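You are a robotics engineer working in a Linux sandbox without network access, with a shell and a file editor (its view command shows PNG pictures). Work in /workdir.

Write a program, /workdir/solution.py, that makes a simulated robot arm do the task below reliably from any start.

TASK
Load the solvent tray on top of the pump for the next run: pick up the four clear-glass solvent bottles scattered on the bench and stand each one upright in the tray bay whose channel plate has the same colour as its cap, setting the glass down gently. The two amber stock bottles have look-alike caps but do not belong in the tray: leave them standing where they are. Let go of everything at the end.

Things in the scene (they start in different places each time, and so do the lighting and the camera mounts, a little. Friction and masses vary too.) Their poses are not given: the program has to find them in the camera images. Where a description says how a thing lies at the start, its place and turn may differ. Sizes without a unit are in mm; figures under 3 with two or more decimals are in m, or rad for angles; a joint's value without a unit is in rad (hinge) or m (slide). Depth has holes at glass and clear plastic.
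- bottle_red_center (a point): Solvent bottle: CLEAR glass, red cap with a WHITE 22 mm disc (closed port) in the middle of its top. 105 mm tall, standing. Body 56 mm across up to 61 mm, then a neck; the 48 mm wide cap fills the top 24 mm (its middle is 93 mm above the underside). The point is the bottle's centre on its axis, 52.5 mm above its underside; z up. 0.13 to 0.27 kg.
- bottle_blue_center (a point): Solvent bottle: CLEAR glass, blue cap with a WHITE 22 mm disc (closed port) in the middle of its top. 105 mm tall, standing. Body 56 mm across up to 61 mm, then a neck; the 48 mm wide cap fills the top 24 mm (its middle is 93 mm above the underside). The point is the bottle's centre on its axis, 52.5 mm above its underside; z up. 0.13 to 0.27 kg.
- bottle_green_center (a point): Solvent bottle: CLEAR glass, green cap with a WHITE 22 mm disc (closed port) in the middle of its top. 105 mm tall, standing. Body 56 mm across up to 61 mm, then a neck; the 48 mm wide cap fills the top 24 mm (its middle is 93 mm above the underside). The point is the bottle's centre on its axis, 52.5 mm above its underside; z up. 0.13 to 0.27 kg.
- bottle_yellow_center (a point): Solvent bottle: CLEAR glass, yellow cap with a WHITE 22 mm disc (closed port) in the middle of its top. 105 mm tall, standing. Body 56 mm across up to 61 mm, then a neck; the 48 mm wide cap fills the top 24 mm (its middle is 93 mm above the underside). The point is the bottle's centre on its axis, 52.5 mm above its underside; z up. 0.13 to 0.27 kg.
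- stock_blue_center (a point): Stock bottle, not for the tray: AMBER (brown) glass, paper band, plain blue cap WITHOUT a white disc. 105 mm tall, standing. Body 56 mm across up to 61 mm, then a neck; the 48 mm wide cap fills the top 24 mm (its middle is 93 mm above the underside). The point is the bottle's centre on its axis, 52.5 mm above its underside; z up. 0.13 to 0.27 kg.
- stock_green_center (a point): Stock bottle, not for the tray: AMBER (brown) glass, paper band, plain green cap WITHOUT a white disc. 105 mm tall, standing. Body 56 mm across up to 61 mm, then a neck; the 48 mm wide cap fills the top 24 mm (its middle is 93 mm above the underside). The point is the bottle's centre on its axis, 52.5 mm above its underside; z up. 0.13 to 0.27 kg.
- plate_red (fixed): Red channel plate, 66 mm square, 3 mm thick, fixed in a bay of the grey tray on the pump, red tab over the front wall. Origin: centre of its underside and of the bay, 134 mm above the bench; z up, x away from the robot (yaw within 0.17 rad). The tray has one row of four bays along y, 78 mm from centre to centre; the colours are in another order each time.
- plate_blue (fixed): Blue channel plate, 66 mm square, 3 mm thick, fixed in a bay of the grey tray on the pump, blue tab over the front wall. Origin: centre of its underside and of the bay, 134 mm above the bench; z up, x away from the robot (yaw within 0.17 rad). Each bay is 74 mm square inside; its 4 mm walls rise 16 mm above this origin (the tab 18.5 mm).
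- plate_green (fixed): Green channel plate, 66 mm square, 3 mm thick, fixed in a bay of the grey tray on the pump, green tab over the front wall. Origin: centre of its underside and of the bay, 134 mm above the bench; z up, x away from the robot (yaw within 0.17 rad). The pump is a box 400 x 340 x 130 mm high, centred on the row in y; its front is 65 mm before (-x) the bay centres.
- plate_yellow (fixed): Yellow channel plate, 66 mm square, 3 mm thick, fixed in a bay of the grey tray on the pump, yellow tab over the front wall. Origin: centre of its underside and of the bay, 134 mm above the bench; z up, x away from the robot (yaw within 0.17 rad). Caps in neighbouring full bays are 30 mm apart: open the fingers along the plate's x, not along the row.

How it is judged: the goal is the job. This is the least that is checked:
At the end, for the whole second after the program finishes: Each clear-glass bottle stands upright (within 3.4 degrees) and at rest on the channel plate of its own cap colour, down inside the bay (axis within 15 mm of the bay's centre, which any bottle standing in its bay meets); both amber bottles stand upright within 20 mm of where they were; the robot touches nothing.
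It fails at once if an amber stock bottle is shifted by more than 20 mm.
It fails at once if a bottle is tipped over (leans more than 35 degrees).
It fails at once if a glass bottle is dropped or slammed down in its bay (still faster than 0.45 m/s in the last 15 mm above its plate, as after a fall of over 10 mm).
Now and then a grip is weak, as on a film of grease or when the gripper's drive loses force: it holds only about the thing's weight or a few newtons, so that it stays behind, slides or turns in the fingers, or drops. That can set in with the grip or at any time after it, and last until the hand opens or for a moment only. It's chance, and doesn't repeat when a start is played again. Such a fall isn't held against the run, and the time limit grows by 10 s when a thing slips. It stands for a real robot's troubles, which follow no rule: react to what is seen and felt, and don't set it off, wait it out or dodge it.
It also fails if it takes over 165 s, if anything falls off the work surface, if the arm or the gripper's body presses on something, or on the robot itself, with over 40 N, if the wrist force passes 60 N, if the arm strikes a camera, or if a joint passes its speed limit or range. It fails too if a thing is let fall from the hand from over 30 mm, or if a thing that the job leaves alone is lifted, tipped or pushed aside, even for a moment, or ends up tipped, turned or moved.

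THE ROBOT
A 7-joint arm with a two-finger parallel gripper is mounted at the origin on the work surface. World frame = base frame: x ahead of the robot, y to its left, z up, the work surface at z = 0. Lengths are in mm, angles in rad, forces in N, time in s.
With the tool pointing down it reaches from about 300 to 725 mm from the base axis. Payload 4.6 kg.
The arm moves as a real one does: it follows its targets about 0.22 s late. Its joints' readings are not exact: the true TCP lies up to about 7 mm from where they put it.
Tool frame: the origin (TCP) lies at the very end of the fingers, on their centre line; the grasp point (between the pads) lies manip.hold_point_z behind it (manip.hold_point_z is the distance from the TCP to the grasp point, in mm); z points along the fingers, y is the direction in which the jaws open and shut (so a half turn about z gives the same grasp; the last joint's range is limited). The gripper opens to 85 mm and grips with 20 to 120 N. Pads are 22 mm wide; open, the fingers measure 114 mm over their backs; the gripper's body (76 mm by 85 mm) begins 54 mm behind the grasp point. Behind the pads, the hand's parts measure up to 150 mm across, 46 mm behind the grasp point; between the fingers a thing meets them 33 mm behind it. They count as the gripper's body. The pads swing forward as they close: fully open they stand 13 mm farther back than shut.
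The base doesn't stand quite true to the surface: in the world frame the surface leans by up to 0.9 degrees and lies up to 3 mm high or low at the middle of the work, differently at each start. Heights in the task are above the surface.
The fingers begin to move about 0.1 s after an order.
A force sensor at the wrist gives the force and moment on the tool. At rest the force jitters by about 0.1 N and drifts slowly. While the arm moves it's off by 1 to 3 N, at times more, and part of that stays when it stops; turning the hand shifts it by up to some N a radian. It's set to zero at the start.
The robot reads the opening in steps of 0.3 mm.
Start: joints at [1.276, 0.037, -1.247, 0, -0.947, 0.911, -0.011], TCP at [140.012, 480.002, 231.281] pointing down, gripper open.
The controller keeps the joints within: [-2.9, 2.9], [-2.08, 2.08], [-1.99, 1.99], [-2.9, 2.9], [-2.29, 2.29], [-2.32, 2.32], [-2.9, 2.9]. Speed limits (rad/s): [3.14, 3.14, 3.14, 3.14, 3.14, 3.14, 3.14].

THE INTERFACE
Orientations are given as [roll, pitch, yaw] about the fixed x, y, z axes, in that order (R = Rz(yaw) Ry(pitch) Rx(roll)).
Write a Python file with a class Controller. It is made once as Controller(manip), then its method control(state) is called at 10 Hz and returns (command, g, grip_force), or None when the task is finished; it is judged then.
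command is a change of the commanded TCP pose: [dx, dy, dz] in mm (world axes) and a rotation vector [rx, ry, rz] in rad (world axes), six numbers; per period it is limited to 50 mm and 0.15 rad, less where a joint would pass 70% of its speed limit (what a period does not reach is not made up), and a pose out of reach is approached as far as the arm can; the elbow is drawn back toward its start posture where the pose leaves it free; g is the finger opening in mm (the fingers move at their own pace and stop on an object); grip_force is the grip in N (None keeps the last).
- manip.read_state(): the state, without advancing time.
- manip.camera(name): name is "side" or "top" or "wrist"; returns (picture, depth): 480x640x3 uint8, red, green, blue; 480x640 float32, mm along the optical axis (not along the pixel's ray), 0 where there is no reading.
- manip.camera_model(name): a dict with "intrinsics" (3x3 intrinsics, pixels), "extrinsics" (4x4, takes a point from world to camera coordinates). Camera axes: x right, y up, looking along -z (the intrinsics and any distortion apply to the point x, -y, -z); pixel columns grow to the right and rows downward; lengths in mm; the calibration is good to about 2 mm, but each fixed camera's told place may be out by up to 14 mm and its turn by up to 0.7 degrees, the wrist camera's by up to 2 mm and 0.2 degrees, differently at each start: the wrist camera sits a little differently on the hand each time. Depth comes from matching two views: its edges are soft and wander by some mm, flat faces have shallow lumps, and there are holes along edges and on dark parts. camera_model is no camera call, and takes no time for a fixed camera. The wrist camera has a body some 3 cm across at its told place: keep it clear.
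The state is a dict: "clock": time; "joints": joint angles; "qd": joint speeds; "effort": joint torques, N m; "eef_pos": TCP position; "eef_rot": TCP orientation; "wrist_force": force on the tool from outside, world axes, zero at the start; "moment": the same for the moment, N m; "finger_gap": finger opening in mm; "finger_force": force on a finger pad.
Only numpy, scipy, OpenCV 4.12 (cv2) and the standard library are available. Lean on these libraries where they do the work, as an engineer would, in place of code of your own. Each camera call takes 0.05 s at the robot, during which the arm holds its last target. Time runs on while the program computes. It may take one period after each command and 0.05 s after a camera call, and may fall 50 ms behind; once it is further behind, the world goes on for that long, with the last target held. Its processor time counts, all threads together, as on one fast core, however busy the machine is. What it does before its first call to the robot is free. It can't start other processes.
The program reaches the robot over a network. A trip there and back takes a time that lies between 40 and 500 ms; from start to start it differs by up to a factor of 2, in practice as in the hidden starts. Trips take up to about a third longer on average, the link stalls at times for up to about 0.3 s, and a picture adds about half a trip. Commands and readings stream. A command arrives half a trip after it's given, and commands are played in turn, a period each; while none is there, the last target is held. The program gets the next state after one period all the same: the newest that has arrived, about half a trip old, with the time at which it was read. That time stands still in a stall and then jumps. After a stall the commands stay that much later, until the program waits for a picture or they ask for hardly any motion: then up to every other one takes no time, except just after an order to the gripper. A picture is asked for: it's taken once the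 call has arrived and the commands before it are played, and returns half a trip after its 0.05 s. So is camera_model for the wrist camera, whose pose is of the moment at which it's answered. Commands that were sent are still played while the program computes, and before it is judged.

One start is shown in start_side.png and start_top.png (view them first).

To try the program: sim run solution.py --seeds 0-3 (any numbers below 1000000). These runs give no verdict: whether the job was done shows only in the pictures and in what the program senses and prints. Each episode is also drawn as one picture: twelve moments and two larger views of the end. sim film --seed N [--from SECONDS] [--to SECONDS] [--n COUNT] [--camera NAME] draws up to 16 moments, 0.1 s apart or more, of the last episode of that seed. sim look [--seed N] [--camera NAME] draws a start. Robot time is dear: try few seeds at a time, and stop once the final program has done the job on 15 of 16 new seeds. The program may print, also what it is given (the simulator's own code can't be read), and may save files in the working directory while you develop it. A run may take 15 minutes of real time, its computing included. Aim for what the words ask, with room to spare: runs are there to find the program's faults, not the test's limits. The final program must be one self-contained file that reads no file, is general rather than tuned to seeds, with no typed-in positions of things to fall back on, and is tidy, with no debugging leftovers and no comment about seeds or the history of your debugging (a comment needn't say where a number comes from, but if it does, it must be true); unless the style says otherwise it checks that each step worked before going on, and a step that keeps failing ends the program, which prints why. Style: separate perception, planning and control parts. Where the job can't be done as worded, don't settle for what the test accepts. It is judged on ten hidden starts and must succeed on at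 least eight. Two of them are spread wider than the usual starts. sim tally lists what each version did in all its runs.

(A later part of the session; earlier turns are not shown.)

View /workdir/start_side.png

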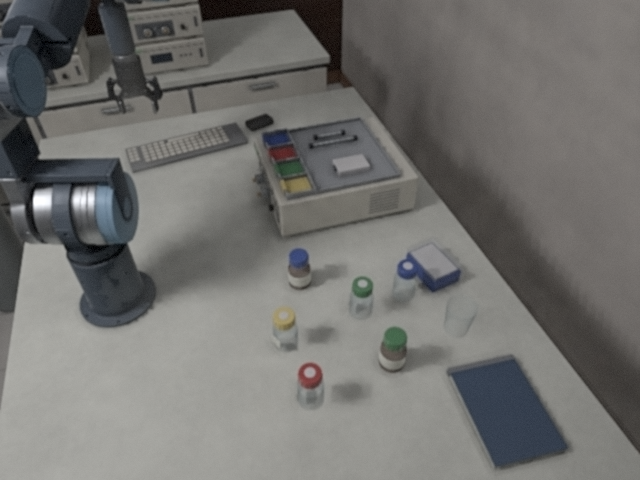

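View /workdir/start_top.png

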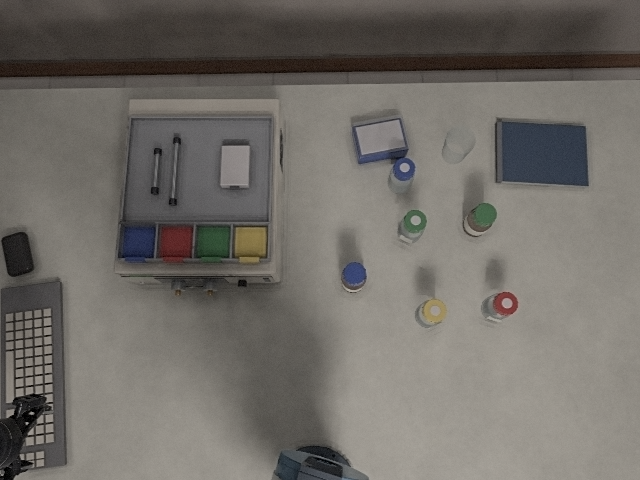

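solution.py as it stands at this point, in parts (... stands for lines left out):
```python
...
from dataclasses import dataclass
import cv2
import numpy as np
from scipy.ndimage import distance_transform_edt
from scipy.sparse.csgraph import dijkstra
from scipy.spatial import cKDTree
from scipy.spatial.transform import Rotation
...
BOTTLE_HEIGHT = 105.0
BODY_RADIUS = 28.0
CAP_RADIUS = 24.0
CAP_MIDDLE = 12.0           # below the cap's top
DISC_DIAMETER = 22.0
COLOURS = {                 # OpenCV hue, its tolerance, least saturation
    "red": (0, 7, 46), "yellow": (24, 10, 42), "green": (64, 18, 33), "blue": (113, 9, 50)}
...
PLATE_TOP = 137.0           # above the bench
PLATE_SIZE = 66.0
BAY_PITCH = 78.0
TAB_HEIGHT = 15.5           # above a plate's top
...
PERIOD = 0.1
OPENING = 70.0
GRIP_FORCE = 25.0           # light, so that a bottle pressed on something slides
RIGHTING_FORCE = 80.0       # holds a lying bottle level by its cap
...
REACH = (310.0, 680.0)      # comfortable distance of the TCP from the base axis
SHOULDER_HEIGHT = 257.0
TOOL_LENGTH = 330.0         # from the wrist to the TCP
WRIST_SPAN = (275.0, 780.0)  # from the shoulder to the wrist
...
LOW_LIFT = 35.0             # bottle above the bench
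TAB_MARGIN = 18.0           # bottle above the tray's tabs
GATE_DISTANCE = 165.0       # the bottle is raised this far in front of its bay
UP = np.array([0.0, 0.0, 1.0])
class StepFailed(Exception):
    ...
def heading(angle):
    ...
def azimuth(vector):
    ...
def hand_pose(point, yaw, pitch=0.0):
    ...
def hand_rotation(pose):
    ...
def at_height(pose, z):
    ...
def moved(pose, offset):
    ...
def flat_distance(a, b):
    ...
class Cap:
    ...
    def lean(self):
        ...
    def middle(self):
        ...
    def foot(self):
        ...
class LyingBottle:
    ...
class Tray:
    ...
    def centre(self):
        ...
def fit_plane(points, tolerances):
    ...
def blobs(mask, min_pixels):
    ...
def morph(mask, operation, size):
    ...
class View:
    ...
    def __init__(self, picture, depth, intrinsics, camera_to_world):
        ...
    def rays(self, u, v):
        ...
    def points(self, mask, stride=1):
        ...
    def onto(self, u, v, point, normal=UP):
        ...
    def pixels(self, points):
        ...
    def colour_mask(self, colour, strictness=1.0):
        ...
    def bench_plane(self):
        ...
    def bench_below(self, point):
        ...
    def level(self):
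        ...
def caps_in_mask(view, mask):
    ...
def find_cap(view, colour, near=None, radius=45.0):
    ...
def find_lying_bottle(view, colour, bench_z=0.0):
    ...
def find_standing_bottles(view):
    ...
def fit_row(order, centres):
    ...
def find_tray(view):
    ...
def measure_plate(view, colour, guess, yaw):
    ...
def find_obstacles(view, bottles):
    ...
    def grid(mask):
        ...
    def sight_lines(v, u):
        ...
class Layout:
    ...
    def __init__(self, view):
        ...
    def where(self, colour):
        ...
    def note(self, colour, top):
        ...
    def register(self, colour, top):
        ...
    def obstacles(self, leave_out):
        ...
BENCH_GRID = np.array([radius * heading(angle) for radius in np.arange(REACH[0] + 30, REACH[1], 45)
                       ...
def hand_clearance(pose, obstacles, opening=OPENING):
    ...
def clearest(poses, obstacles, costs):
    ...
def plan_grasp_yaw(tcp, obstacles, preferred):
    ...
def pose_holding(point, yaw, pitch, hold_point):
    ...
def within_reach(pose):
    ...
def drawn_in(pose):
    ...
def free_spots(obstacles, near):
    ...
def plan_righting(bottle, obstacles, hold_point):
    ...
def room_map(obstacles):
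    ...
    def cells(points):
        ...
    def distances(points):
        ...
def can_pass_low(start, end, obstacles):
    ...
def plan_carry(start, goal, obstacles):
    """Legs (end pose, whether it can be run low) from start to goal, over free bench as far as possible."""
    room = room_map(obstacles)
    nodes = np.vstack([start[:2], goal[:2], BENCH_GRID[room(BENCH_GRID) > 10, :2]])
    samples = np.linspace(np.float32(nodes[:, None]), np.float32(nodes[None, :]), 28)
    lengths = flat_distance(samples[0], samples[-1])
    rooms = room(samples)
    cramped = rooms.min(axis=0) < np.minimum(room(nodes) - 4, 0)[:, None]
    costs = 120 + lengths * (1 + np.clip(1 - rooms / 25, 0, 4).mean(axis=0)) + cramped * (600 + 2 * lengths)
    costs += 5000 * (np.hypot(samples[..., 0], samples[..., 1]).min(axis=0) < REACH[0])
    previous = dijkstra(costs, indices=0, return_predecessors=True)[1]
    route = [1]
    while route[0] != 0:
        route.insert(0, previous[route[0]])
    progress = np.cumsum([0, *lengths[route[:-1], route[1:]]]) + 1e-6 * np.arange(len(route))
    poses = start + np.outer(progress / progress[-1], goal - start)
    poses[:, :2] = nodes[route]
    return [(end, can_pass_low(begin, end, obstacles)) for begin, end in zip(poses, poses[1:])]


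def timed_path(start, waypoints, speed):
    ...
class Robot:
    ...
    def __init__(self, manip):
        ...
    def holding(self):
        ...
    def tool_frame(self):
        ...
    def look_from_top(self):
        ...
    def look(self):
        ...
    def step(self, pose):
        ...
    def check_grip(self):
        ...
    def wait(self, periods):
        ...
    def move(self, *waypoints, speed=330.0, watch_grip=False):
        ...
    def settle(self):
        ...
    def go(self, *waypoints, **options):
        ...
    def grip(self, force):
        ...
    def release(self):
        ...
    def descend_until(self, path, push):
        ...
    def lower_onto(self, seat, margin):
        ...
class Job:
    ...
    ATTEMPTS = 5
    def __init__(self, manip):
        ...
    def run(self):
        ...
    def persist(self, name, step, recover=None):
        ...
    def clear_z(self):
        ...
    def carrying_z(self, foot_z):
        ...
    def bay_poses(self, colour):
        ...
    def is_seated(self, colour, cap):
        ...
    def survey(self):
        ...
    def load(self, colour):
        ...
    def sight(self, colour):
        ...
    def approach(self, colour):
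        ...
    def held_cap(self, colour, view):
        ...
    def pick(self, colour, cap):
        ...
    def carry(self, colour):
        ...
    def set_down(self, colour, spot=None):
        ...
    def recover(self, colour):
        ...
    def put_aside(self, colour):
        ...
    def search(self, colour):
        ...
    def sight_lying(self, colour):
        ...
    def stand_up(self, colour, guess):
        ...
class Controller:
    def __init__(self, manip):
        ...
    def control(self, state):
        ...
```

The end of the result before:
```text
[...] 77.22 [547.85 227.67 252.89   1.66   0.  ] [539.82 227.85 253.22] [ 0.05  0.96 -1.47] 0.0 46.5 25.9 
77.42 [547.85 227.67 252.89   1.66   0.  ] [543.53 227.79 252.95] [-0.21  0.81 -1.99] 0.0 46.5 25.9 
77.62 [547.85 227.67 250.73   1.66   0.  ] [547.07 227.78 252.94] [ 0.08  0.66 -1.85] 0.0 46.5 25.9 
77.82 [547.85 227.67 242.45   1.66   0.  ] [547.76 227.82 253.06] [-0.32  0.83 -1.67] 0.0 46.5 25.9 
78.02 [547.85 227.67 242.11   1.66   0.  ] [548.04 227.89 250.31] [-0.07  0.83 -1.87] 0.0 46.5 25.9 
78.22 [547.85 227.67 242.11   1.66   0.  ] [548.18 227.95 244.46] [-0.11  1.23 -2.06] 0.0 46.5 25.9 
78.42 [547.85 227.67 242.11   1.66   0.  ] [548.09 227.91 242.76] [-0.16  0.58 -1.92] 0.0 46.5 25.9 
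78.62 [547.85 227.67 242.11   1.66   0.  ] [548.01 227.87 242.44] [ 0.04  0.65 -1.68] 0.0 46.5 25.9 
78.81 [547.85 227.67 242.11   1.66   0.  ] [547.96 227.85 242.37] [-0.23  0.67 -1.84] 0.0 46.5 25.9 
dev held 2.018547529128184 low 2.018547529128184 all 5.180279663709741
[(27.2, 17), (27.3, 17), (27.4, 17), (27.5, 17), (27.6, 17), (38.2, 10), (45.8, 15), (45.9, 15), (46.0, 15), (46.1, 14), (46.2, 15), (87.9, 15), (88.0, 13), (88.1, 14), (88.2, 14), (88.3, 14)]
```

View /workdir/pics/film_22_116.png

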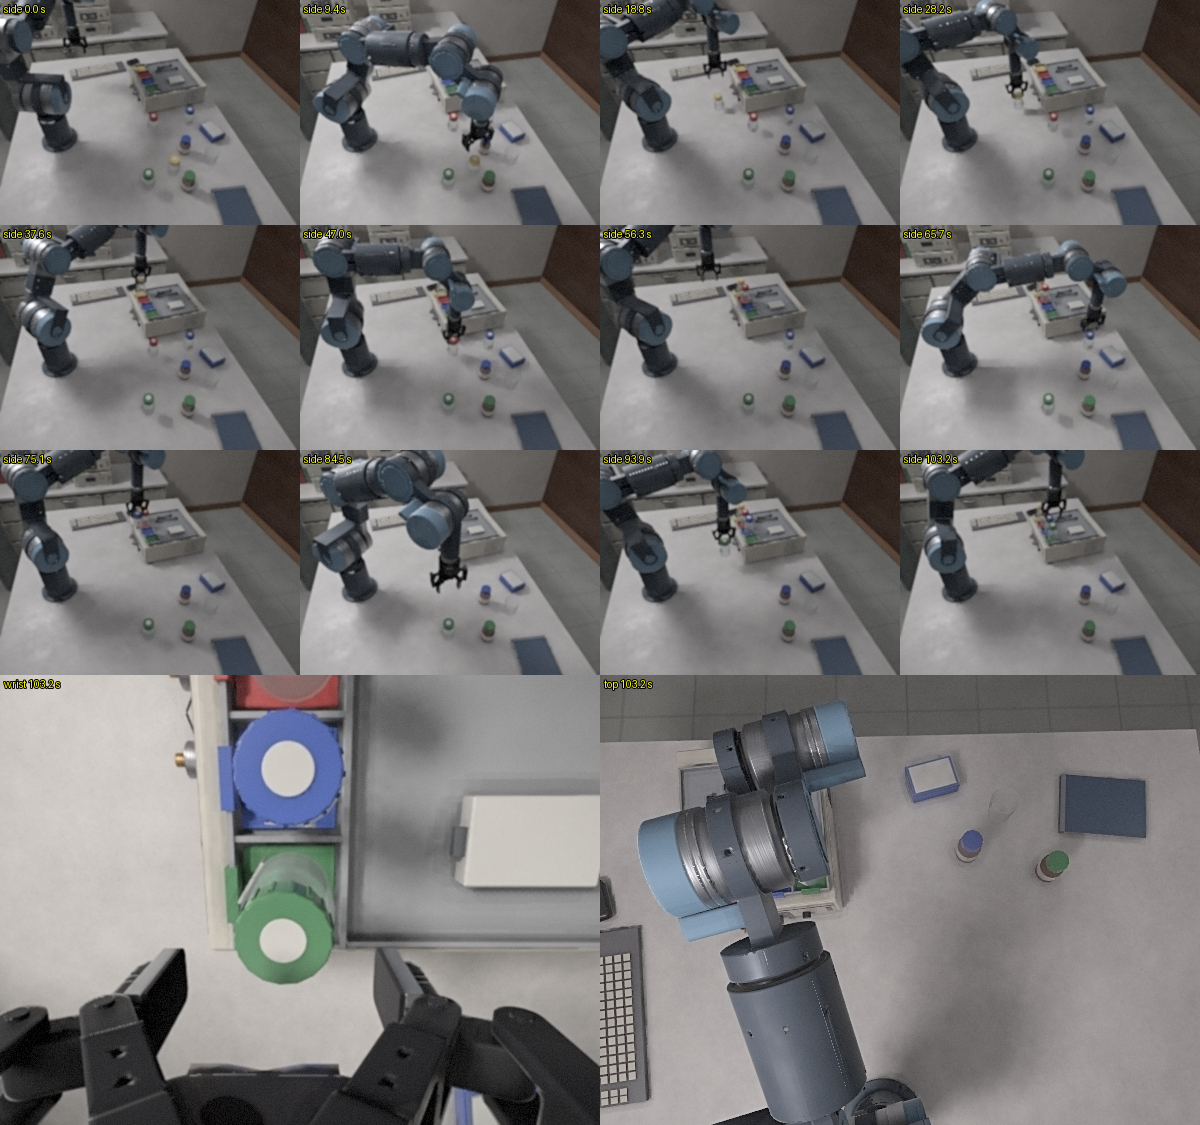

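```bash
cd /workdir; awk 'length>120{print FILENAME": "FNR}' solution.py; wc -l solution.py; sed -n 1,90p solution.py; sed -n '/^class Job/,$p' solution.py
```

```text
950 solution.py
"""Load four clear solvent bottles into the tray bays that match their caps.

The top camera gives the layout.  Everything that must be exact (bays, caps, the
bottle in the hand) is measured by the wrist camera close to where it is used, so
that the arm's own position errors cancel.  Bottles are held by the cap, carried
low over free bench where there is room, and set down by touch.  A bottle that
slides is put down and gripped again; one that falls is looked for and stood up.

Units: mm, rad, N, s.  A hand pose is [x, y, z, yaw, pitch]: the TCP, the heading of
tool x, and the turn about the jaw axis (0 points straight down).
"""
from dataclasses import dataclass

import cv2
import numpy as np
from scipy.ndimage import distance_transform_edt
from scipy.sparse.csgraph import dijkstra
from scipy.spatial import cKDTree
from scipy.spatial.transform import Rotation

# Bottles
BOTTLE_HEIGHT = 105.0
BODY_RADIUS = 28.0
CAP_RADIUS = 24.0
CAP_MIDDLE = 12.0           # below the cap's top
DISC_DIAMETER = 22.0
COLOURS = {                 # OpenCV hue, its tolerance, least saturation
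    "red": (0, 7, 46), "yellow": (24, 10, 42), "green": (64, 18, 33), "blue": (113, 9, 50)}

# Tray
PLATE_TOP = 137.0           # above the bench
PLATE_SIZE = 66.0
BAY_PITCH = 78.0
TAB_HEIGHT = 15.5           # above a plate's top

# Hand
PERIOD = 0.1
OPENING = 70.0
GRIP_FORCE = 25.0           # light, so that a bottle pressed on something slides
RIGHTING_FORCE = 80.0       # holds a lying bottle level by its cap

# Arm (approximate)
REACH = (310.0, 680.0)      # comfortable distance of the TCP from the base axis
SHOULDER_HEIGHT = 257.0
TOOL_LENGTH = 330.0         # from the wrist to the TCP
WRIST_SPAN = (275.0, 780.0)  # from the shoulder to the wrist

# Carrying
LOW_LIFT = 35.0             # bottle above the bench
TAB_MARGIN = 18.0           # bottle above the tray's tabs
GATE_DISTANCE = 165.0       # the bottle is raised this far in front of its bay

UP = np.array([0.0, 0.0, 1.0])


class StepFailed(Exception):
    """A step did not work; it may be tried again."""


def heading(angle):
    return np.array([np.cos(angle), np.sin(angle), 0.0])


def azimuth(vector):
    return float(np.arctan2(vector[1], vector[0]))


def hand_pose(point, yaw, pitch=0.0):
    return np.array([*point, yaw, pitch], float)


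def hand_rotation(pose):
    return Rotation.from_euler("xyz", [np.pi, pose[4], pose[3]])


def at_height(pose, z):
    return np.array([*pose[:2], z, *pose[3:]])


def moved(pose, offset):
    return hand_pose(pose[:3] + offset, *pose[3:])


def flat_distance(a, b):
    return np.linalg.norm(a[..., :2] - b[..., :2], axis=-1)


# --------------------------------------------------------------------------------------
# Perception
# --------------------------------------------------------------------------------------
class Job:
    """The sequence of steps, with a check after each."""

    ATTEMPTS = 5

    def __init__(self, manip):
        self.robot = Robot(manip)
        self.hold_point = manip.hold_point_z
        self.park = self.robot.target.copy()
        self.layout = None
        self.tray = None            # as the wrist camera measures it
        self.lost = set()           # bottles that must be looked for again

    def run(self):
        yield from self.persist("finding the bottles and the tray", self.survey)
        # The far bay comes first, so that no bottle is carried past a loaded one.
        for colour in reversed(self.tray.bays):
            yield from self.persist(f"loading the {colour} bottle", lambda: self.load(colour),
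                                    lambda: self.recover(colour))
            print(f"The {colour} bottle stands in its bay.")

    def persist(self, name, step, recover=None):
        for _ in range(self.ATTEMPTS):
            try:
                return (yield from step())
            except StepFailed as failure:
                print(f"{self.robot.state['clock']:.1f} s, {name}: {failure}")
            if recover:
                yield from recover()
        raise StepFailed(f"{name} failed {self.ATTEMPTS} times")

    @property
    def clear_z(self):
        """TCP height at which the empty hand passes over loaded bottles."""
        return self.tray.centre[2] + BOTTLE_HEIGHT + 30

    def carrying_z(self, foot_z):
        return foot_z + BOTTLE_HEIGHT - CAP_MIDDLE - self.hold_point

    def bay_poses(self, colour):
        """Hand poses with a bottle: low in front of the bay (the gate), and above the bay."""
        bay = self.tray.bays[colour]
        over = hand_pose([*bay[:2], self.carrying_z(bay[2] + TAB_HEIGHT + TAB_MARGIN)], self.tray.yaw + np.pi / 2)
        gate = moved(over, -GATE_DISTANCE * heading(self.tray.yaw))
        return at_height(gate, self.carrying_z(bay[2] - PLATE_TOP + LOW_LIFT)), over

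    def is_seated(self, colour, cap):
        offset = cap.top - BOTTLE_HEIGHT * UP - self.tray.bays[colour]
        return np.hypot(*offset[:2]) < 12 and abs(offset[2]) < 4 and cap.lean < 0.055

    def survey(self):
        """Find everything from the top, then measure the bays with the wrist camera, two at a time."""
        robot = self.robot
        self.layout = self.layout or Layout(robot.look_from_top())
        rough = self.layout.tray
        yaw = rough.yaw + np.pi / 2
        order = list(rough.bays)
        centres = {}
        yield from robot.move(at_height(robot.target, PLATE_TOP + 150))
        for pair in (order[2:], order[:2]):
            middle = np.mean([rough.bays[colour] for colour in pair], axis=0)
            yield from robot.go(hand_pose(middle - 30 * heading(yaw) + 170 * UP, yaw))
            view = robot.look()
            for colour in pair:
                centre = measure_plate(view, colour, rough.bays[colour], rough.yaw)
                if centre is not None:
                    centres[colour] = centre
        self.tray = fit_row(order, centres)
        self.layout.shift = self.tray.centre - rough.centre

    def load(self, colour):
        if colour in self.lost:
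            yield from self.search(colour)
        cap = yield from self.approach(colour)
        if self.is_seated(colour, cap):
            return
        yield from self.pick(colour, cap)
        yield from self.carry(colour)
        yield from self.set_down(colour, self.tray.bays[colour])
        yield from self.robot.go(at_height(self.robot.target, self.clear_z))
        if not self.is_seated(colour, self.sight(colour)):
            raise StepFailed("the bottle does not stand properly in its bay")

    def sight(self, colour):
        """Measure a bottle's cap where it is thought to be."""
        for _ in range(2):
            cap = find_cap(self.robot.look(), colour, self.layout.where(colour))
            if cap:
                return cap
        self.lost.add(colour)
        raise StepFailed("the bottle is not where it was thought to be")

    def approach(self, colour):
        """Bring the hand above a bottle, turned for the grasp, and measure the cap."""
        robot, guess = self.robot, self.layout.where(colour)
        tcp = guess - (CAP_MIDDLE + self.hold_point) * UP
        yaw = plan_grasp_yaw(tcp, self.layout.obstacles(colour), self.tray.yaw + np.pi / 2)
        above = hand_pose(guess + 55 * UP, yaw)
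        yield from robot.go(drawn_in(at_height(robot.target, self.clear_z)), drawn_in(at_height(above, self.clear_z)),
                            above)
        cap = self.sight(colour)
        self.layout.register(colour, cap.top)
        return cap

    def held_cap(self, colour, view):
        """The cap in the hand, and how far it has slid towards the finger tips."""
        frame = self.robot.tool_frame()
        tcp, forward = frame[:3, 3], frame[:3, 2]
        expected = tcp - self.hold_point * forward
        cap = find_cap(view, colour, expected) or find_cap(self.robot.look(), colour, expected)
        if cap is None:
            raise StepFailed("the cap is not seen in the hand")
        return cap, (cap.middle - expected) @ forward

    def pick(self, colour, cap):
        """Grip the cap, and see on a short lift that the bottle comes along."""
        robot = self.robot
        grasp = pose_holding(cap.middle, robot.target[3], 0.0, self.hold_point)
        yield from robot.go(at_height(grasp, cap.top[2] + 25), grasp, speed=150.0)
        yield from robot.grip(GRIP_FORCE)
        yield from robot.go(moved(grasp, 10 * UP))
        robot.check_grip()
        if self.held_cap(colour, robot.look())[1] > 5:
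            raise StepFailed("the bottle stayed behind")

    def carry(self, colour):
        """Take the bottle to the gate, check the hold there, and bring it above its bay."""
        robot = self.robot
        gate, over = self.bay_poses(colour)
        if robot.target[2] > over[2] - PLATE_TOP / 2:       # taken up from the tray
            legs = [(gate, False)]
        else:
            start = moved(robot.target, (LOW_LIFT - 10) * UP)
            legs = plan_carry(start, gate, self.layout.obstacles(colour))
            yield from robot.move(start, watch_grip=True)
        for end, low in legs:
            if low:
                yield from robot.move(at_height(robot.target, end[2]), end, speed=250.0, watch_grip=True)
            else:
                yield from robot.move(at_height(robot.target, over[2]), watch_grip=True)
                yield from robot.go(at_height(end, over[2]), speed=250.0)
        yield from robot.settle()
        cap, slide = self.held_cap(colour, robot.look())
        if slide > 10 or cap.lean > 0.07:
            raise StepFailed("the bottle has shifted in the fingers")
        over = moved(over, max(slide, 0.0) * UP)
        yield from robot.move(at_height(gate, over[2]), watch_grip=True)
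        yield from robot.go(over, speed=250.0)

    def set_down(self, colour, spot=None):
        """Stand the held bottle on a spot (by default the bench below it) and let go."""
        robot = self.robot
        for _ in range(4):
            view = robot.look()
            cap = self.held_cap(colour, view)[0]
            place = view.bench_below(cap.foot) if spot is None else spot
            offset = place - cap.foot
            tilt = np.arctan2(cap.normal @ heading(robot.target[3]), cap.normal[2])
            if abs(tilt) > 0.06:
                pitch = np.clip(robot.target[4] - tilt, -0.5, 0.5)
                yield from robot.go(hand_pose(robot.target[:3] + 4 * UP, robot.target[3], pitch))
                continue
            if offset[2] > -1.5:
                place = cap.foot
            else:
                seat = moved(robot.target, offset)
                yield from robot.move(at_height(seat, robot.target[2]))
                if not (yield from robot.lower_onto(seat, 1.5)):
                    yield from robot.settle()
                    continue
            yield from robot.release()
            self.layout.note(colour, place + BOTTLE_HEIGHT * UP)
            return
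        raise StepFailed("the bottle cannot be set down")

    def recover(self, colour):
        """Get back to an empty, open hand, with the bottle either standing or marked as lost."""
        robot = self.robot
        if robot.holding and colour in self.lost:
            raise StepFailed("the fallen bottle is in the hand but cannot be stood up")
        if robot.holding:
            try:
                yield from self.put_aside(colour)
            except StepFailed:
                if robot.holding:
                    raise
        if robot.opening < OPENING:
            self.lost.add(colour)
            yield from robot.release()
        yield from robot.move(at_height(robot.target, min(robot.target[2] + 50, self.clear_z)))

    def put_aside(self, colour):
        """Stand the held bottle in its bay if it is above it, otherwise on free bench."""
        robot, bay = self.robot, self.tray.bays[colour]
        if flat_distance(robot.target, bay) < PLATE_SIZE / 2:
            yield from robot.settle()
            yield from self.set_down(colour, bay)
            return
        obstacles = self.layout.obstacles(colour)
        low_z = self.carrying_z(self.layout.shift[2] + LOW_LIFT + 10)
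        if robot.target[2] > low_z + BOTTLE_HEIGHT and flat_distance(obstacles, robot.target).min() < BODY_RADIUS + 12:
            spot = free_spots(obstacles, robot.target)[0]
            yield from robot.move(hand_pose(spot + robot.target[2] * UP, robot.target[3]), speed=250.0)
        yield from robot.go(at_height(robot.target, min(robot.target[2], low_z)))
        yield from self.set_down(colour)

    def search(self, colour):
        """Move the arm out of the top camera's way and find a lost bottle; stand it up if it lies."""
        robot = self.robot
        route = (robot.target, self.bay_poses(colour)[0], self.park)
        if flat_distance(robot.target, self.park) > 1:
            yield from robot.go(*(at_height(pose, self.clear_z) for pose in route))
        view = robot.look_from_top()
        cap = find_cap(view, colour)
        lying = None if cap else find_lying_bottle(view, colour)
        if not cap and not lying:
            yield from robot.wait(10)
            raise StepFailed("the bottle is not seen")
        yield from robot.move(at_height(route[1], self.clear_z))
        if cap:
            self.layout.tops[colour] = cap.top
        else:
            yield from self.stand_up(colour, lying.middle + self.layout.shift)
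        self.lost.discard(colour)

    def sight_lying(self, colour):
        view = self.robot.look()
        bottle = find_lying_bottle(view, colour, view.bench_below(self.robot.target)[2])
        if bottle is None:
            raise StepFailed("the fallen bottle is not seen from the wrist")
        return bottle

    def stand_up(self, colour, guess):
        """Grip a lying bottle by its cap, turn it upright and stand it on the bench."""
        robot = self.robot
        lookout = hand_pose(guess - 30 * heading(azimuth(guess)), azimuth(guess))
        yield from robot.go(drawn_in(at_height(lookout, self.clear_z)))
        bottle = self.sight_lying(colour)
        for _ in range(8):
            yield from robot.wait(3)
            before, bottle = bottle, self.sight_lying(colour)
            if flat_distance(before.middle, bottle.middle) < 2:
                break
        else:
            raise StepFailed("the fallen bottle is still rolling")
        grasp, stand = plan_righting(bottle, self.layout.obstacles(colour), self.hold_point)
        yield from robot.move(at_height(grasp, self.clear_z))
        yield from robot.go(moved(grasp, 60 * UP), speed=180.0)
        yield from robot.go(grasp, speed=100.0)
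        yield from robot.grip(RIGHTING_FORCE)
        yield from robot.go(moved(grasp, 10 * UP))
        if robot.weak_periods >= 2:
            yield from robot.lower_onto(grasp, 2.0)
            yield from robot.release()
            raise StepFailed("the grip is weak")
        yield from robot.go(at_height(grasp, self.clear_z), at_height(stand, self.clear_z), speed=180.0)
        yield from robot.go(moved(stand, 35 * UP), speed=180.0)
        yield from robot.lower_onto(stand, 4.0)
        yield from robot.release()
        yield from robot.move(moved(robot.target, 70 * UP), speed=150.0)
        cap_middle = stand[:3] - hand_rotation(stand).apply([0, 0, self.hold_point])
        self.layout.note(colour, cap_middle + CAP_MIDDLE * UP)


class Controller:
    def __init__(self, manip):
        self.job = Job(manip)
        self.commands = self.job.run()

    def control(self, state):
        self.job.robot.state = state
        try:
            return next(self.commands, None)
        except StepFailed as failure:
            print(f"Stopped: {failure}")
            return None
```

```bash
cd /workdir; python3 - <<'E'
s=open('solution.py').read()
def rep(a,b):
    global s
    assert s.count(a)==1,a
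    s=s.replace(a,b)
rep("legs = [(gate, False)]","legs = [(robot.target, gate, False)]")
rep("for end, low in legs:","for begin, end, low in legs:")
rep("robot.move(at_height(robot.target, end[2]), end, speed","robot.move(begin, end, speed")
rep("return [(end, can_pass_low(begin, end, obstacles))","return [(begin, end, can_pass_low(begin, end, obstacles))")
rep('"""Legs (end pose, whether it can be run low) from start to goal, over free bench as far as possible."""','"""Legs (begin, end, whether it can be run low) from start to goal, over free bench as far as possible."""')
rep('''            yield from self.persist(f"loading the {colour} bottle", lambda: self.load(colour),
                                    lambda: self.recover(colour))
            print(f"The {colour} bottle stands in its bay.")''','''            cap = yield from self.persist(f"loading the {colour} bottle", lambda: self.load(colour),
                                          lambda: self.recover(colour))
            off_centre = flat_distance(cap.top, self.tray.bays[colour])
            print(f"The {colour} bottle stands in its bay, {off_centre:.1f} mm from the centre.")''')
rep('''    def load(self, colour):
''','''    def load(self, colour):
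        """Get a bottle into its bay from wherever it is; returns its cap as last measured."""
''')
rep("        if self.is_seated(colour, cap):\n            return\n","        if self.is_seated(colour, cap):\n            return cap\n")
rep('''        if not self.is_seated(colour, self.sight(colour)):
            raise StepFailed("the bottle does not stand properly in its bay")
''','''        cap = self.sight(colour)
        if not self.is_seated(colour, cap):
            raise StepFailed("the bottle does not stand properly in its bay")
        return cap
''')
rep('''        yield from robot.go(drawn_in(at_height(robot.target, self.clear_z)), drawn_in(at_height(above, self.clear_z)),
                            above)''','''        overhead = [drawn_in(at_height(pose, self.clear_z)) for pose in (robot.target, above)]
        yield from robot.go(*overhead, above)''')
open('solution.py','w').write(s)
E
grep -E "^(def|class) " solution.py | sort | uniq -d; sim run solution.py --seeds 200-207 | cut -c1-200
```

```text
seed 200: ran (99.52 s)
  peaks (forces smoothed over 0.04 s; joint_speed as a share of its limit): {'wrist_N': 18.76, 'joint_speed': 0.27}
  printed:
    The blue bottle stands in its bay, 2.2 mm from the centre.
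    The red bottle stands in its bay, 1.9 mm from the centre.
    59.0 s, loading the yellow bottle: the grip is weak
    The yellow bottle stands in its bay, 1.9 mm from the centre.
    The green bottle stands in its bay, 1.8 mm from the centre.
seed 201: ran (92.94 s, 0.27 s of it while the program computed)
  peaks (forces smoothed over 0.04 s; joint_speed as a share of its limit): {'wrist_N': 17.84, 'joint_speed': 0.26}
  printed:
    The blue bottle stands in its bay, 2.1 mm from the centre.
    The yellow bottle stands in its bay, 1.8 mm from the centre.
    The green bottle stands in its bay, 1.5 mm from the centre.
    The red bottle stands in its bay, 1.6 mm from the centre.
seed 202: ran (92.15 s, 0.18 s of it while the program computed)
  peaks (forces smoothed over 0.04 s; joint_speed as a share of its limit): {'wrist_N': 13.93, 'joint_speed': 0.3}
  printed:
    The blue bottle stands in its bay, 0.8 mm from the centre.
    The yellow bottle stands in its bay, 0.7 mm from the centre.
    The red bottle stands in its bay, 0.7 mm from the centre.
    The green bottle stands in its bay, 0.5 mm from the centre.
seed 203: ran (87.49 s, 0.17 s of it while the program computed)
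  peaks (forces smoothed over 0.04 s; joint_speed as a share of its limit): {'wrist_N': 16.65, 'joint_speed': 0.31}
  printed:
    The green bottle stands in its bay, 1.0 mm from the centre.
    The yellow bottle stands in its bay, 1.1 mm from the centre.
    The blue bottle stands in its bay, 1.3 mm from the centre.
    The red bottle stands in its bay, 1.3 mm from the centre.
seed 204: ran (96.71 s, 0.12 s of it while the program computed)
  peaks (forces smoothed over 0.04 s; joint_speed as a share of its limit): {'wrist_N': 15.94, 'joint_speed': 0.24}
  printed:
    The blue bottle stands in its bay, 1.2 mm from the centre.
    34.9 s, loading the green bottle: the bottle stayed behind
    The green bottle stands in its bay, 1.1 mm from the centre.
    The red bottle stands in its bay, 1.2 mm from the centre.
    The yellow bottle stands in its bay, 0.7 mm from the centre.
seed 205: ran (105.33 s, 0.22 s of it while the program computed)
  peaks (forces smoothed over 0.04 s; joint_speed as a share of its limit): {'wrist_N': 16.93, 'joint_speed': 0.25}
  printed:
    The red bottle stands in its bay, 1.5 mm from the centre.
    The yellow bottle stands in its bay, 1.3 mm from the centre.
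    The green bottle stands in its bay, 1.3 mm from the centre.
    85.0 s, loading the blue bottle: the bottle stayed behind
    The blue bottle stands in its bay, 1.2 mm from the centre.
seed 206: ran (88.66 s, 0.17 s of it while the program computed)
  peaks (forces smoothed over 0.04 s; joint_speed as a share of its limit): {'wrist_N': 18.73, 'joint_speed': 0.29}
  printed:
    The green bottle stands in its bay, 1.6 mm from the centre.
    The yellow bottle stands in its bay, 1.5 mm from the centre.
    The blue bottle stands in its bay, 1.6 mm from the centre.
    The red bottle stands in its bay, 1.6 mm from the centre.
seed 207: ran (95.37 s, 0.16 s of it while the program computed)
  peaks (forces smoothed over 0.04 s; joint_speed as a share of its limit): {'wrist_N': 14.46, 'joint_speed': 0.29}
  printed:
    The red bottle stands in its bay, 1.0 mm from the centre.
    The yellow bottle stands in its bay, 1.0 mm from the centre.
    The blue bottle stands in its bay, 0.8 mm from the centre.
    75.0 s, loading the green bottle: the grip is weak
    The green bottle stands in its bay, 0.9 mm from the centre.
seed 200 drawn, picture: /workdir/pics/film_30_200.png
seed 201 drawn, picture: /workdir/pics/film_30_201.png
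seed 202 drawn, picture: /workdir/pics/film_30_202.png
seed 203 drawn, picture: /workdir/pics/film_30_203.png
seed 204 drawn, picture: /workdir/pics/film_30_204.png
seed 205 drawn, picture: /workdir/pics/film_30_205.png
seed 206 drawn, picture: /workdir/pics/film_30_206.png
seed 207 drawn, picture: /workdir/pics/film_30_207.png
8 run
```

```bash
cd /workdir; sim run solution.py --seeds 208-215 | cut -c1-200
```

```text
seed 208: ran (93.35 s, 0.07 s of it while the program computed)
  peaks (forces smoothed over 0.04 s; joint_speed as a share of its limit): {'wrist_N': 12.31, 'joint_speed': 0.31}
  printed:
    The yellow bottle stands in its bay, 1.0 mm from the centre.
    The red bottle stands in its bay, 1.1 mm from the centre.
    The blue bottle stands in its bay, 0.7 mm from the centre.
    The green bottle stands in its bay, 1.0 mm from the centre.
seed 209: ran (87.7 s, 0.31 s of it while the program computed)
  peaks (forces smoothed over 0.04 s; joint_speed as a share of its limit): {'wrist_N': 17.49, 'joint_speed': 0.27}
  printed:
    The red bottle stands in its bay, 0.6 mm from the centre.
    The yellow bottle stands in its bay, 0.6 mm from the centre.
    The blue bottle stands in its bay, 0.5 mm from the centre.
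    The green bottle stands in its bay, 0.4 mm from the centre.
seed 210: ran (98.77 s, 0.18 s of it while the program computed)
  peaks (forces smoothed over 0.04 s; joint_speed as a share of its limit): {'wrist_N': 15.63, 'joint_speed': 0.26}
  printed:
    The yellow bottle stands in its bay, 0.8 mm from the centre.
    The red bottle stands in its bay, 0.9 mm from the centre.
    The green bottle stands in its bay, 0.5 mm from the centre.
    The blue bottle stands in its bay, 0.7 mm from the centre.
seed 211: ran (99.52 s, 0.24 s of it while the program computed)
  peaks (forces smoothed over 0.04 s; joint_speed as a share of its limit): {'wrist_N': 16.08, 'joint_speed': 0.24}
  printed:
    The yellow bottle stands in its bay, 1.3 mm from the centre.
    36.3 s, loading the blue bottle: the bottle stayed behind
    The blue bottle stands in its bay, 1.1 mm from the centre.
    The green bottle stands in its bay, 1.0 mm from the centre.
    The red bottle stands in its bay, 1.1 mm from the centre.
seed 212: ran (97.0 s, 0.13 s of it while the program computed)
  peaks (forces smoothed over 0.04 s; joint_speed as a share of its limit): {'wrist_N': 14.82, 'joint_speed': 0.25}
  printed:
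    The red bottle stands in its bay, 2.2 mm from the centre.
    The blue bottle stands in its bay, 1.7 mm from the centre.
    The green bottle stands in its bay, 1.7 mm from the centre.
    The yellow bottle stands in its bay, 2.1 mm from the centre.
seed 213: ran (88.68 s, 0.12 s of it while the program computed)
  peaks (forces smoothed over 0.04 s; joint_speed as a share of its limit): {'wrist_N': 19.21, 'joint_speed': 0.24}
  printed:
    The blue bottle stands in its bay, 1.5 mm from the centre.
    The yellow bottle stands in its bay, 0.9 mm from the centre.
    The green bottle stands in its bay, 1.2 mm from the centre.
    The red bottle stands in its bay, 1.3 mm from the centre.
seed 214: ran (89.18 s, 0.2 s of it while the program computed)
  peaks (forces smoothed over 0.04 s; joint_speed as a share of its limit): {'wrist_N': 16.43, 'joint_speed': 0.29}
  printed:
    The yellow bottle stands in its bay, 1.7 mm from the centre.
    The green bottle stands in its bay, 1.6 mm from the centre.
    The red bottle stands in its bay, 1.8 mm from the centre.
    The blue bottle stands in its bay, 1.7 mm from the centre.
seed 215: ran (91.33 s, 0.07 s of it while the program computed)
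  peaks (forces smoothed over 0.04 s; joint_speed as a share of its limit): {'wrist_N': 14.83, 'joint_speed': 0.34}
  printed:
    The yellow bottle stands in its bay, 1.1 mm from the centre.
    The red bottle stands in its bay, 0.9 mm from the centre.
    The blue bottle stands in its bay, 1.0 mm from the centre.
    The green bottle stands in its bay, 1.1 mm from the centre.
seed 208 drawn, picture: /workdir/pics/film_38_208.png
seed 209 drawn, picture: /workdir/pics/film_38_209.png
seed 210 drawn, picture: /workdir/pics/film_38_210.png
seed 211 drawn, picture: /workdir/pics/film_38_211.png
seed 212 drawn, picture: /workdir/pics/film_38_212.png
seed 213 drawn, picture: /workdir/pics/film_38_213.png
seed 214 drawn, picture: /workdir/pics/film_38_214.png
seed 215 drawn, picture: /workdir/pics/film_38_215.png
8 run
```

```bash
cd /workdir; for s in $(seq 200 215); do p=$(sim look --seed $s --camera top | awk '{print $2}'); mv $p lk/$s.png; done; python3 - <<'E'
import cv2,glob,numpy as np
T=[];W=[]
for s in range(200,216):
    f=cv2.imread(glob.glob(f'pics/film_3[08]_{s}.png')[0]); end=f[675:1125,600:1200]
    st=cv2.resize(cv2.imread(f'lk/{s}.png'),(600,450),interpolation=cv2.INTER_AREA)
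    a,b=st[50:350,260:600],end[50:350,260:600]
    t=np.hstack([a,cv2.addWeighted(a,.5,b,.5,0)]); cv2.putText(t,str(s),(5,290),0,.7,(0,255,255),2); T.append(t)
    W.append(np.hstack([cv2.resize(f[470:560,1010:1130],(300,225),interpolation=cv2.INTER_CUBIC),cv2.resize(f[675:1125,150:450],(150,225))]))
cv2.imwrite('m.png',np.vstack([np.hstack(T[i:i+4]) for i in range(0,16,4)]))
cv2.imwrite('m2.png',np.vstack([np.hstack(W[i:i+4]) for i in range(0,16,4)]))
E
sim tally | tail -20
```

View /workdir/m.png

View /workdir/m2.png

```text
version 1, probe.py: 1 runs, on seeds 1; peak wrist force 1 N, highest fall 0 mm, largest shift of a thing to be left alone 0 mm
version 2, dev.py: 2 runs, on seeds 1-2; peak wrist force 18 N, highest fall 0 mm, largest shift of a thing to be left alone 0 mm
version 3, dev.py: 8 runs, on seeds 3-10; peak wrist force 18 N, highest fall 0 mm, largest shift of a thing to be left alone 0 mm
version 4, dev.py: 1 runs, on seeds 4; peak wrist force 16 N, highest fall 155 mm, largest shift of a thing to be left alone 0 mm
version 5, dev.py: 1 runs, on seeds 9; peak wrist force 50 N, highest fall 126 mm, largest shift of a thing to be left alone 0 mm
version 6, dev.py: 4 runs, on seeds 11-14; peak wrist force 19 N, highest fall 0 mm, largest shift of a thing to be left alone 0 mm
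version 7, dev.py: 1 runs, on seeds 9; peak wrist force 13 N, highest fall 111 mm, largest shift of a thing to be left alone 0 mm
version 8, dev.py: 1 runs, on seeds 9; peak wrist force 13 N, highest fall 111 mm, largest shift of a thing to be left alone 0 mm
version 9, dev.py: 1 runs, on seeds 9; peak wrist force 15 N, highest fall 124 mm, largest shift of a thing to be left alone 0 mm
version 10, dev.py: 1 runs, on seeds 2; peak wrist force 20 N, highest fall 138 mm, largest shift of a thing to be left alone 0 mm
version 11, dev.py: 1 runs, on seeds 116; peak wrist force 17 N, highest fall 27 mm, largest shift of a thing to be left alone 0 mm
version 12, solution.py as it stands: 16 runs, on seeds 200-215; peak wrist force 19 N, highest fall 0 mm, largest shift of a thing to be left alone 0 mm
```

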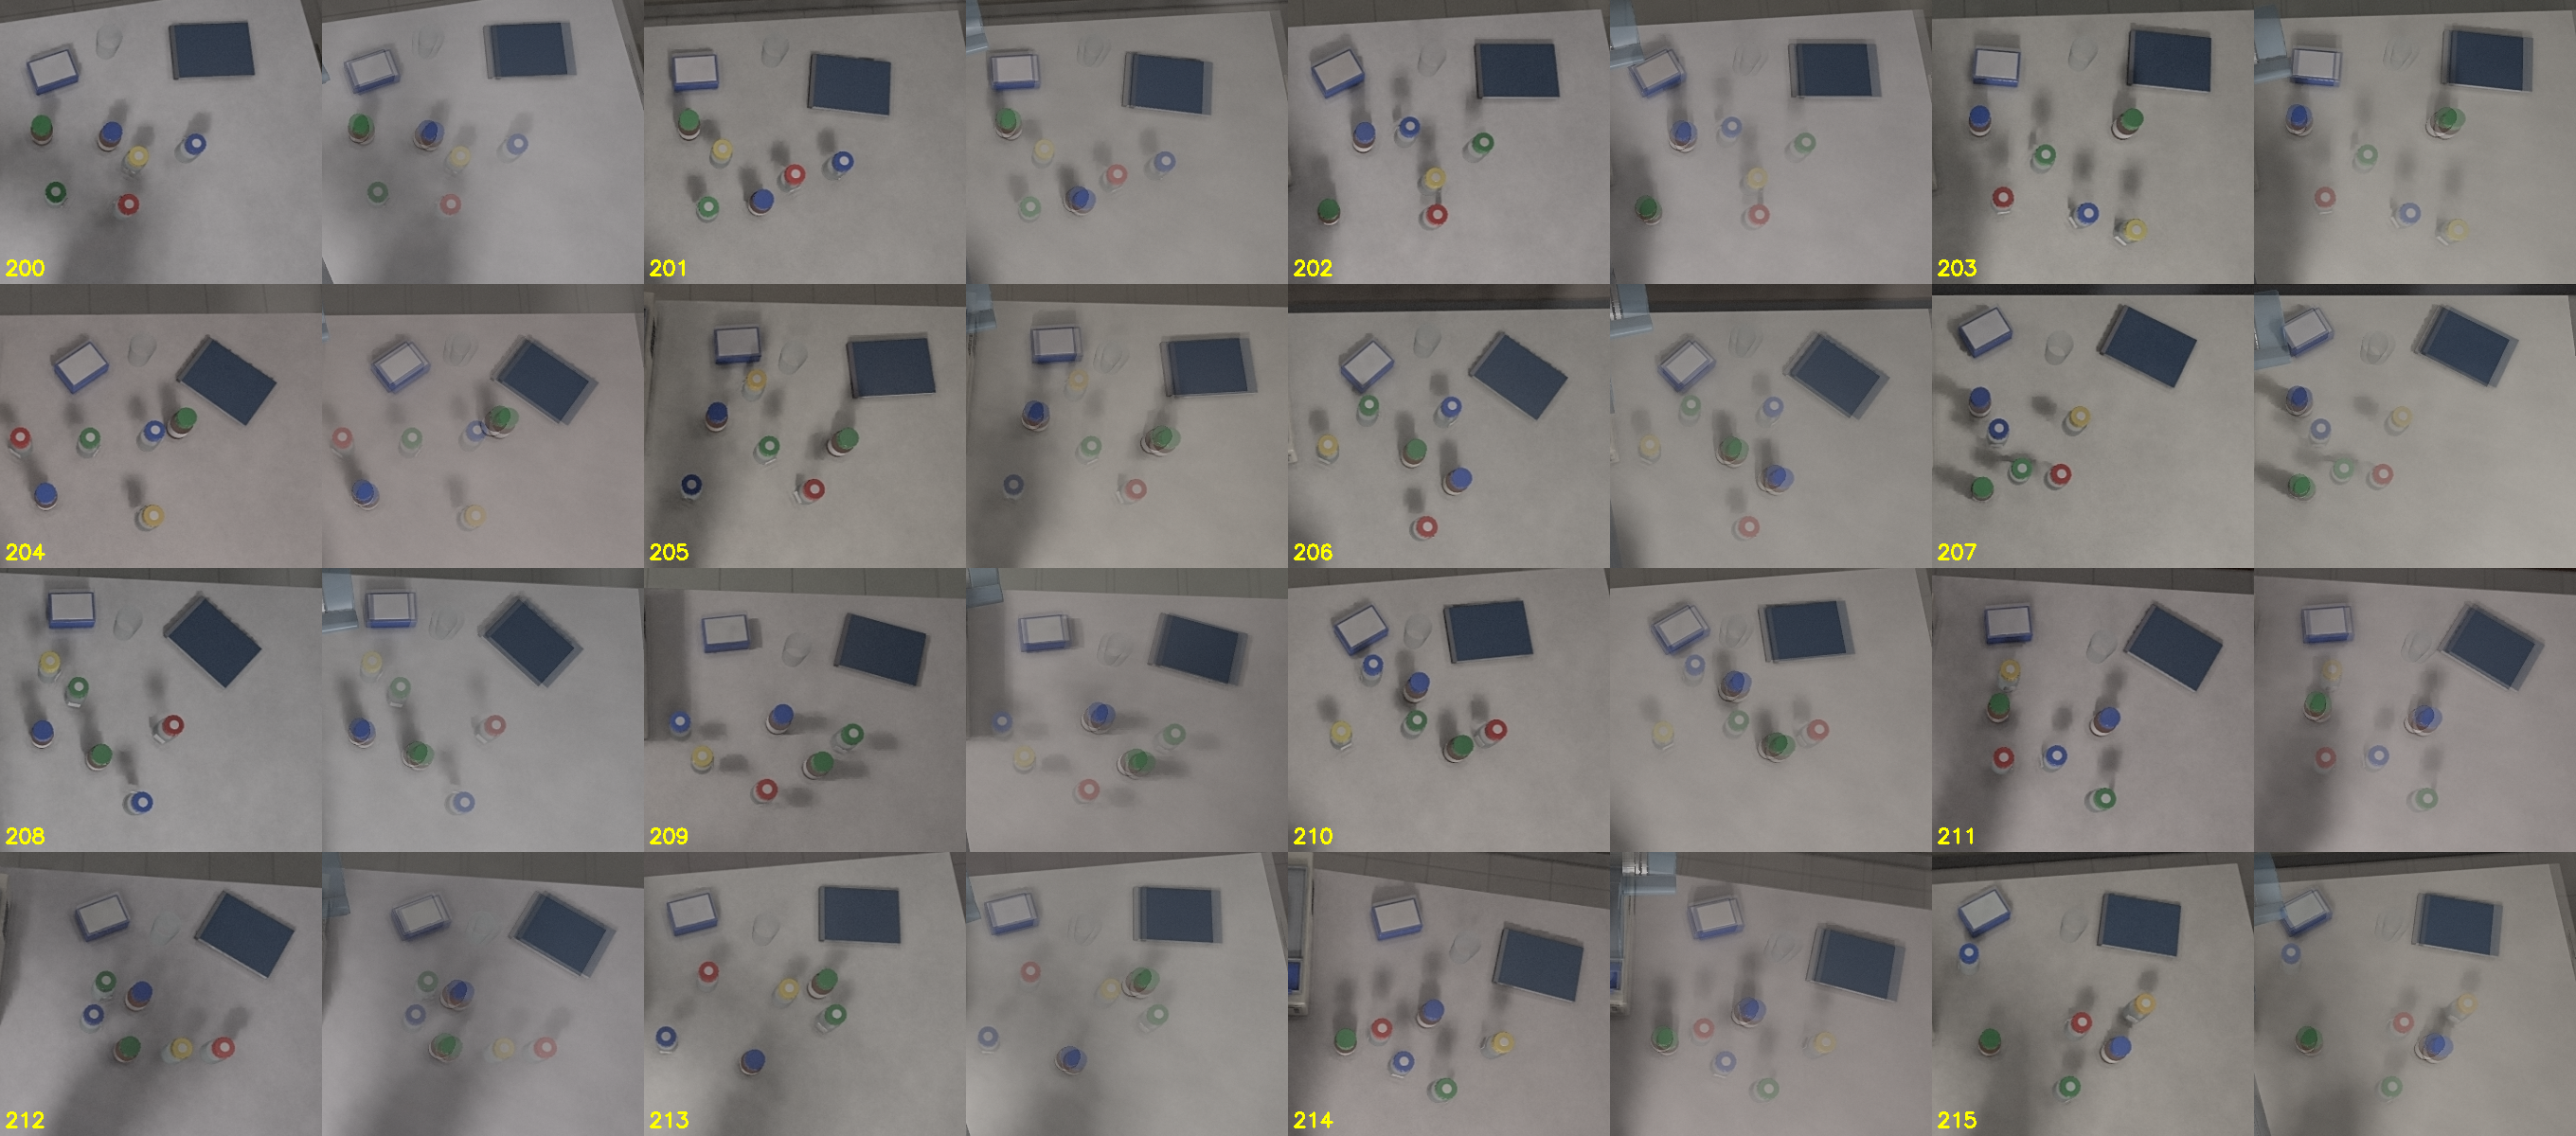

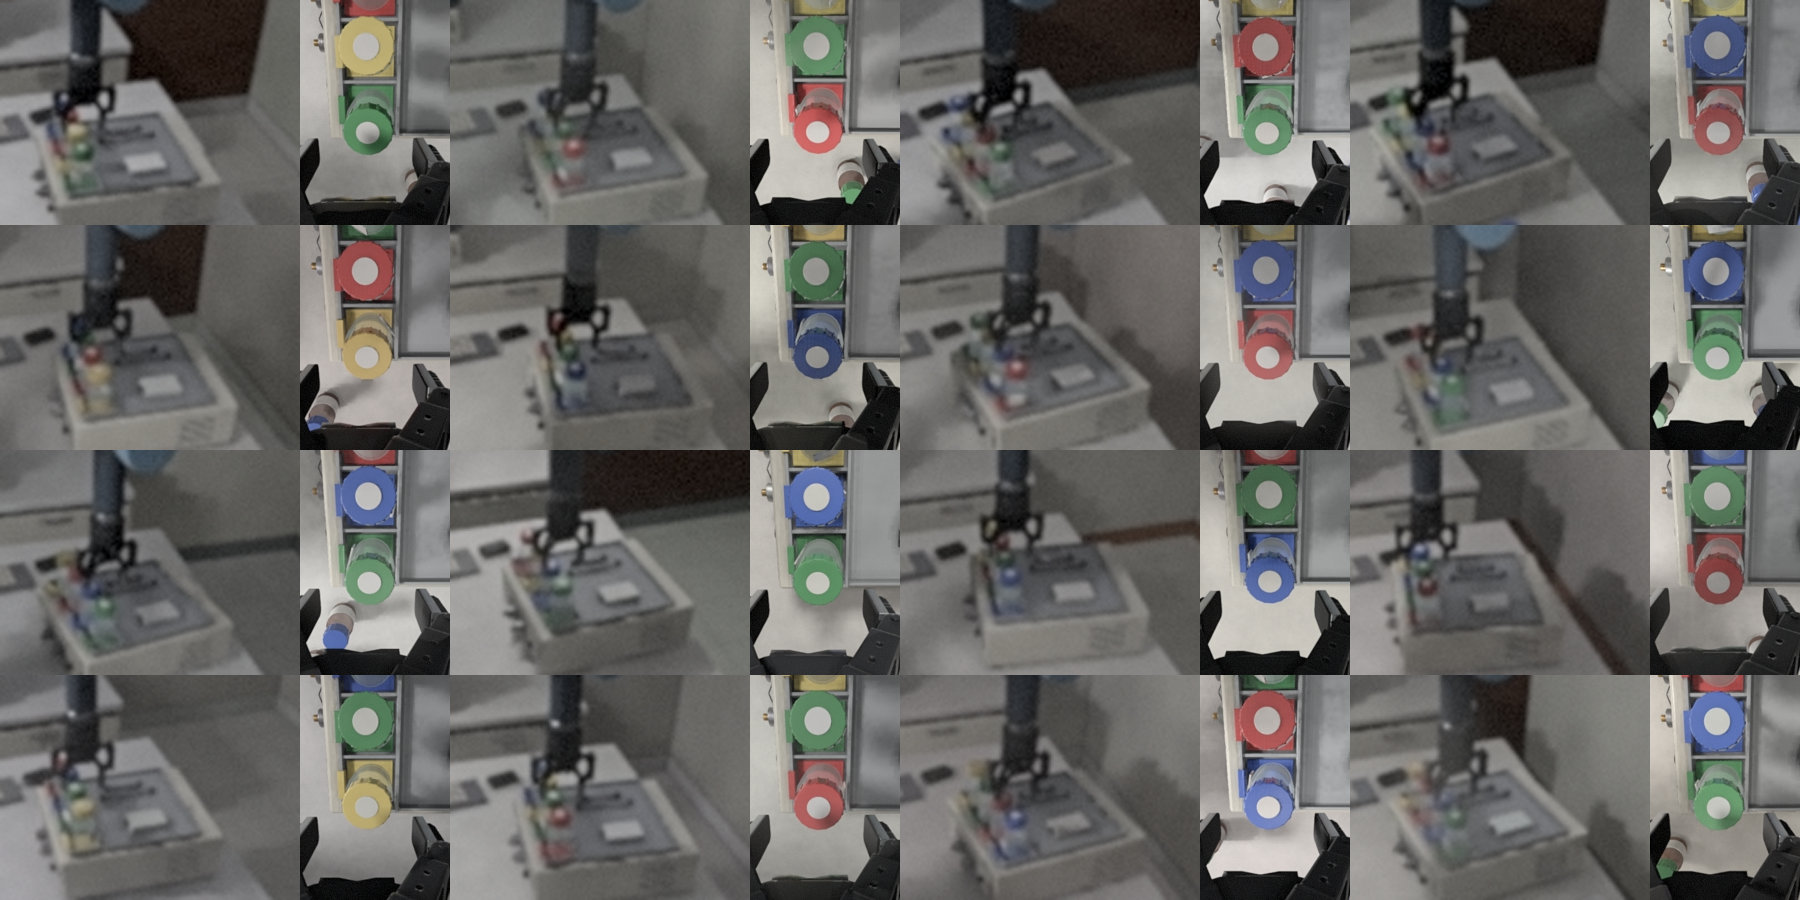

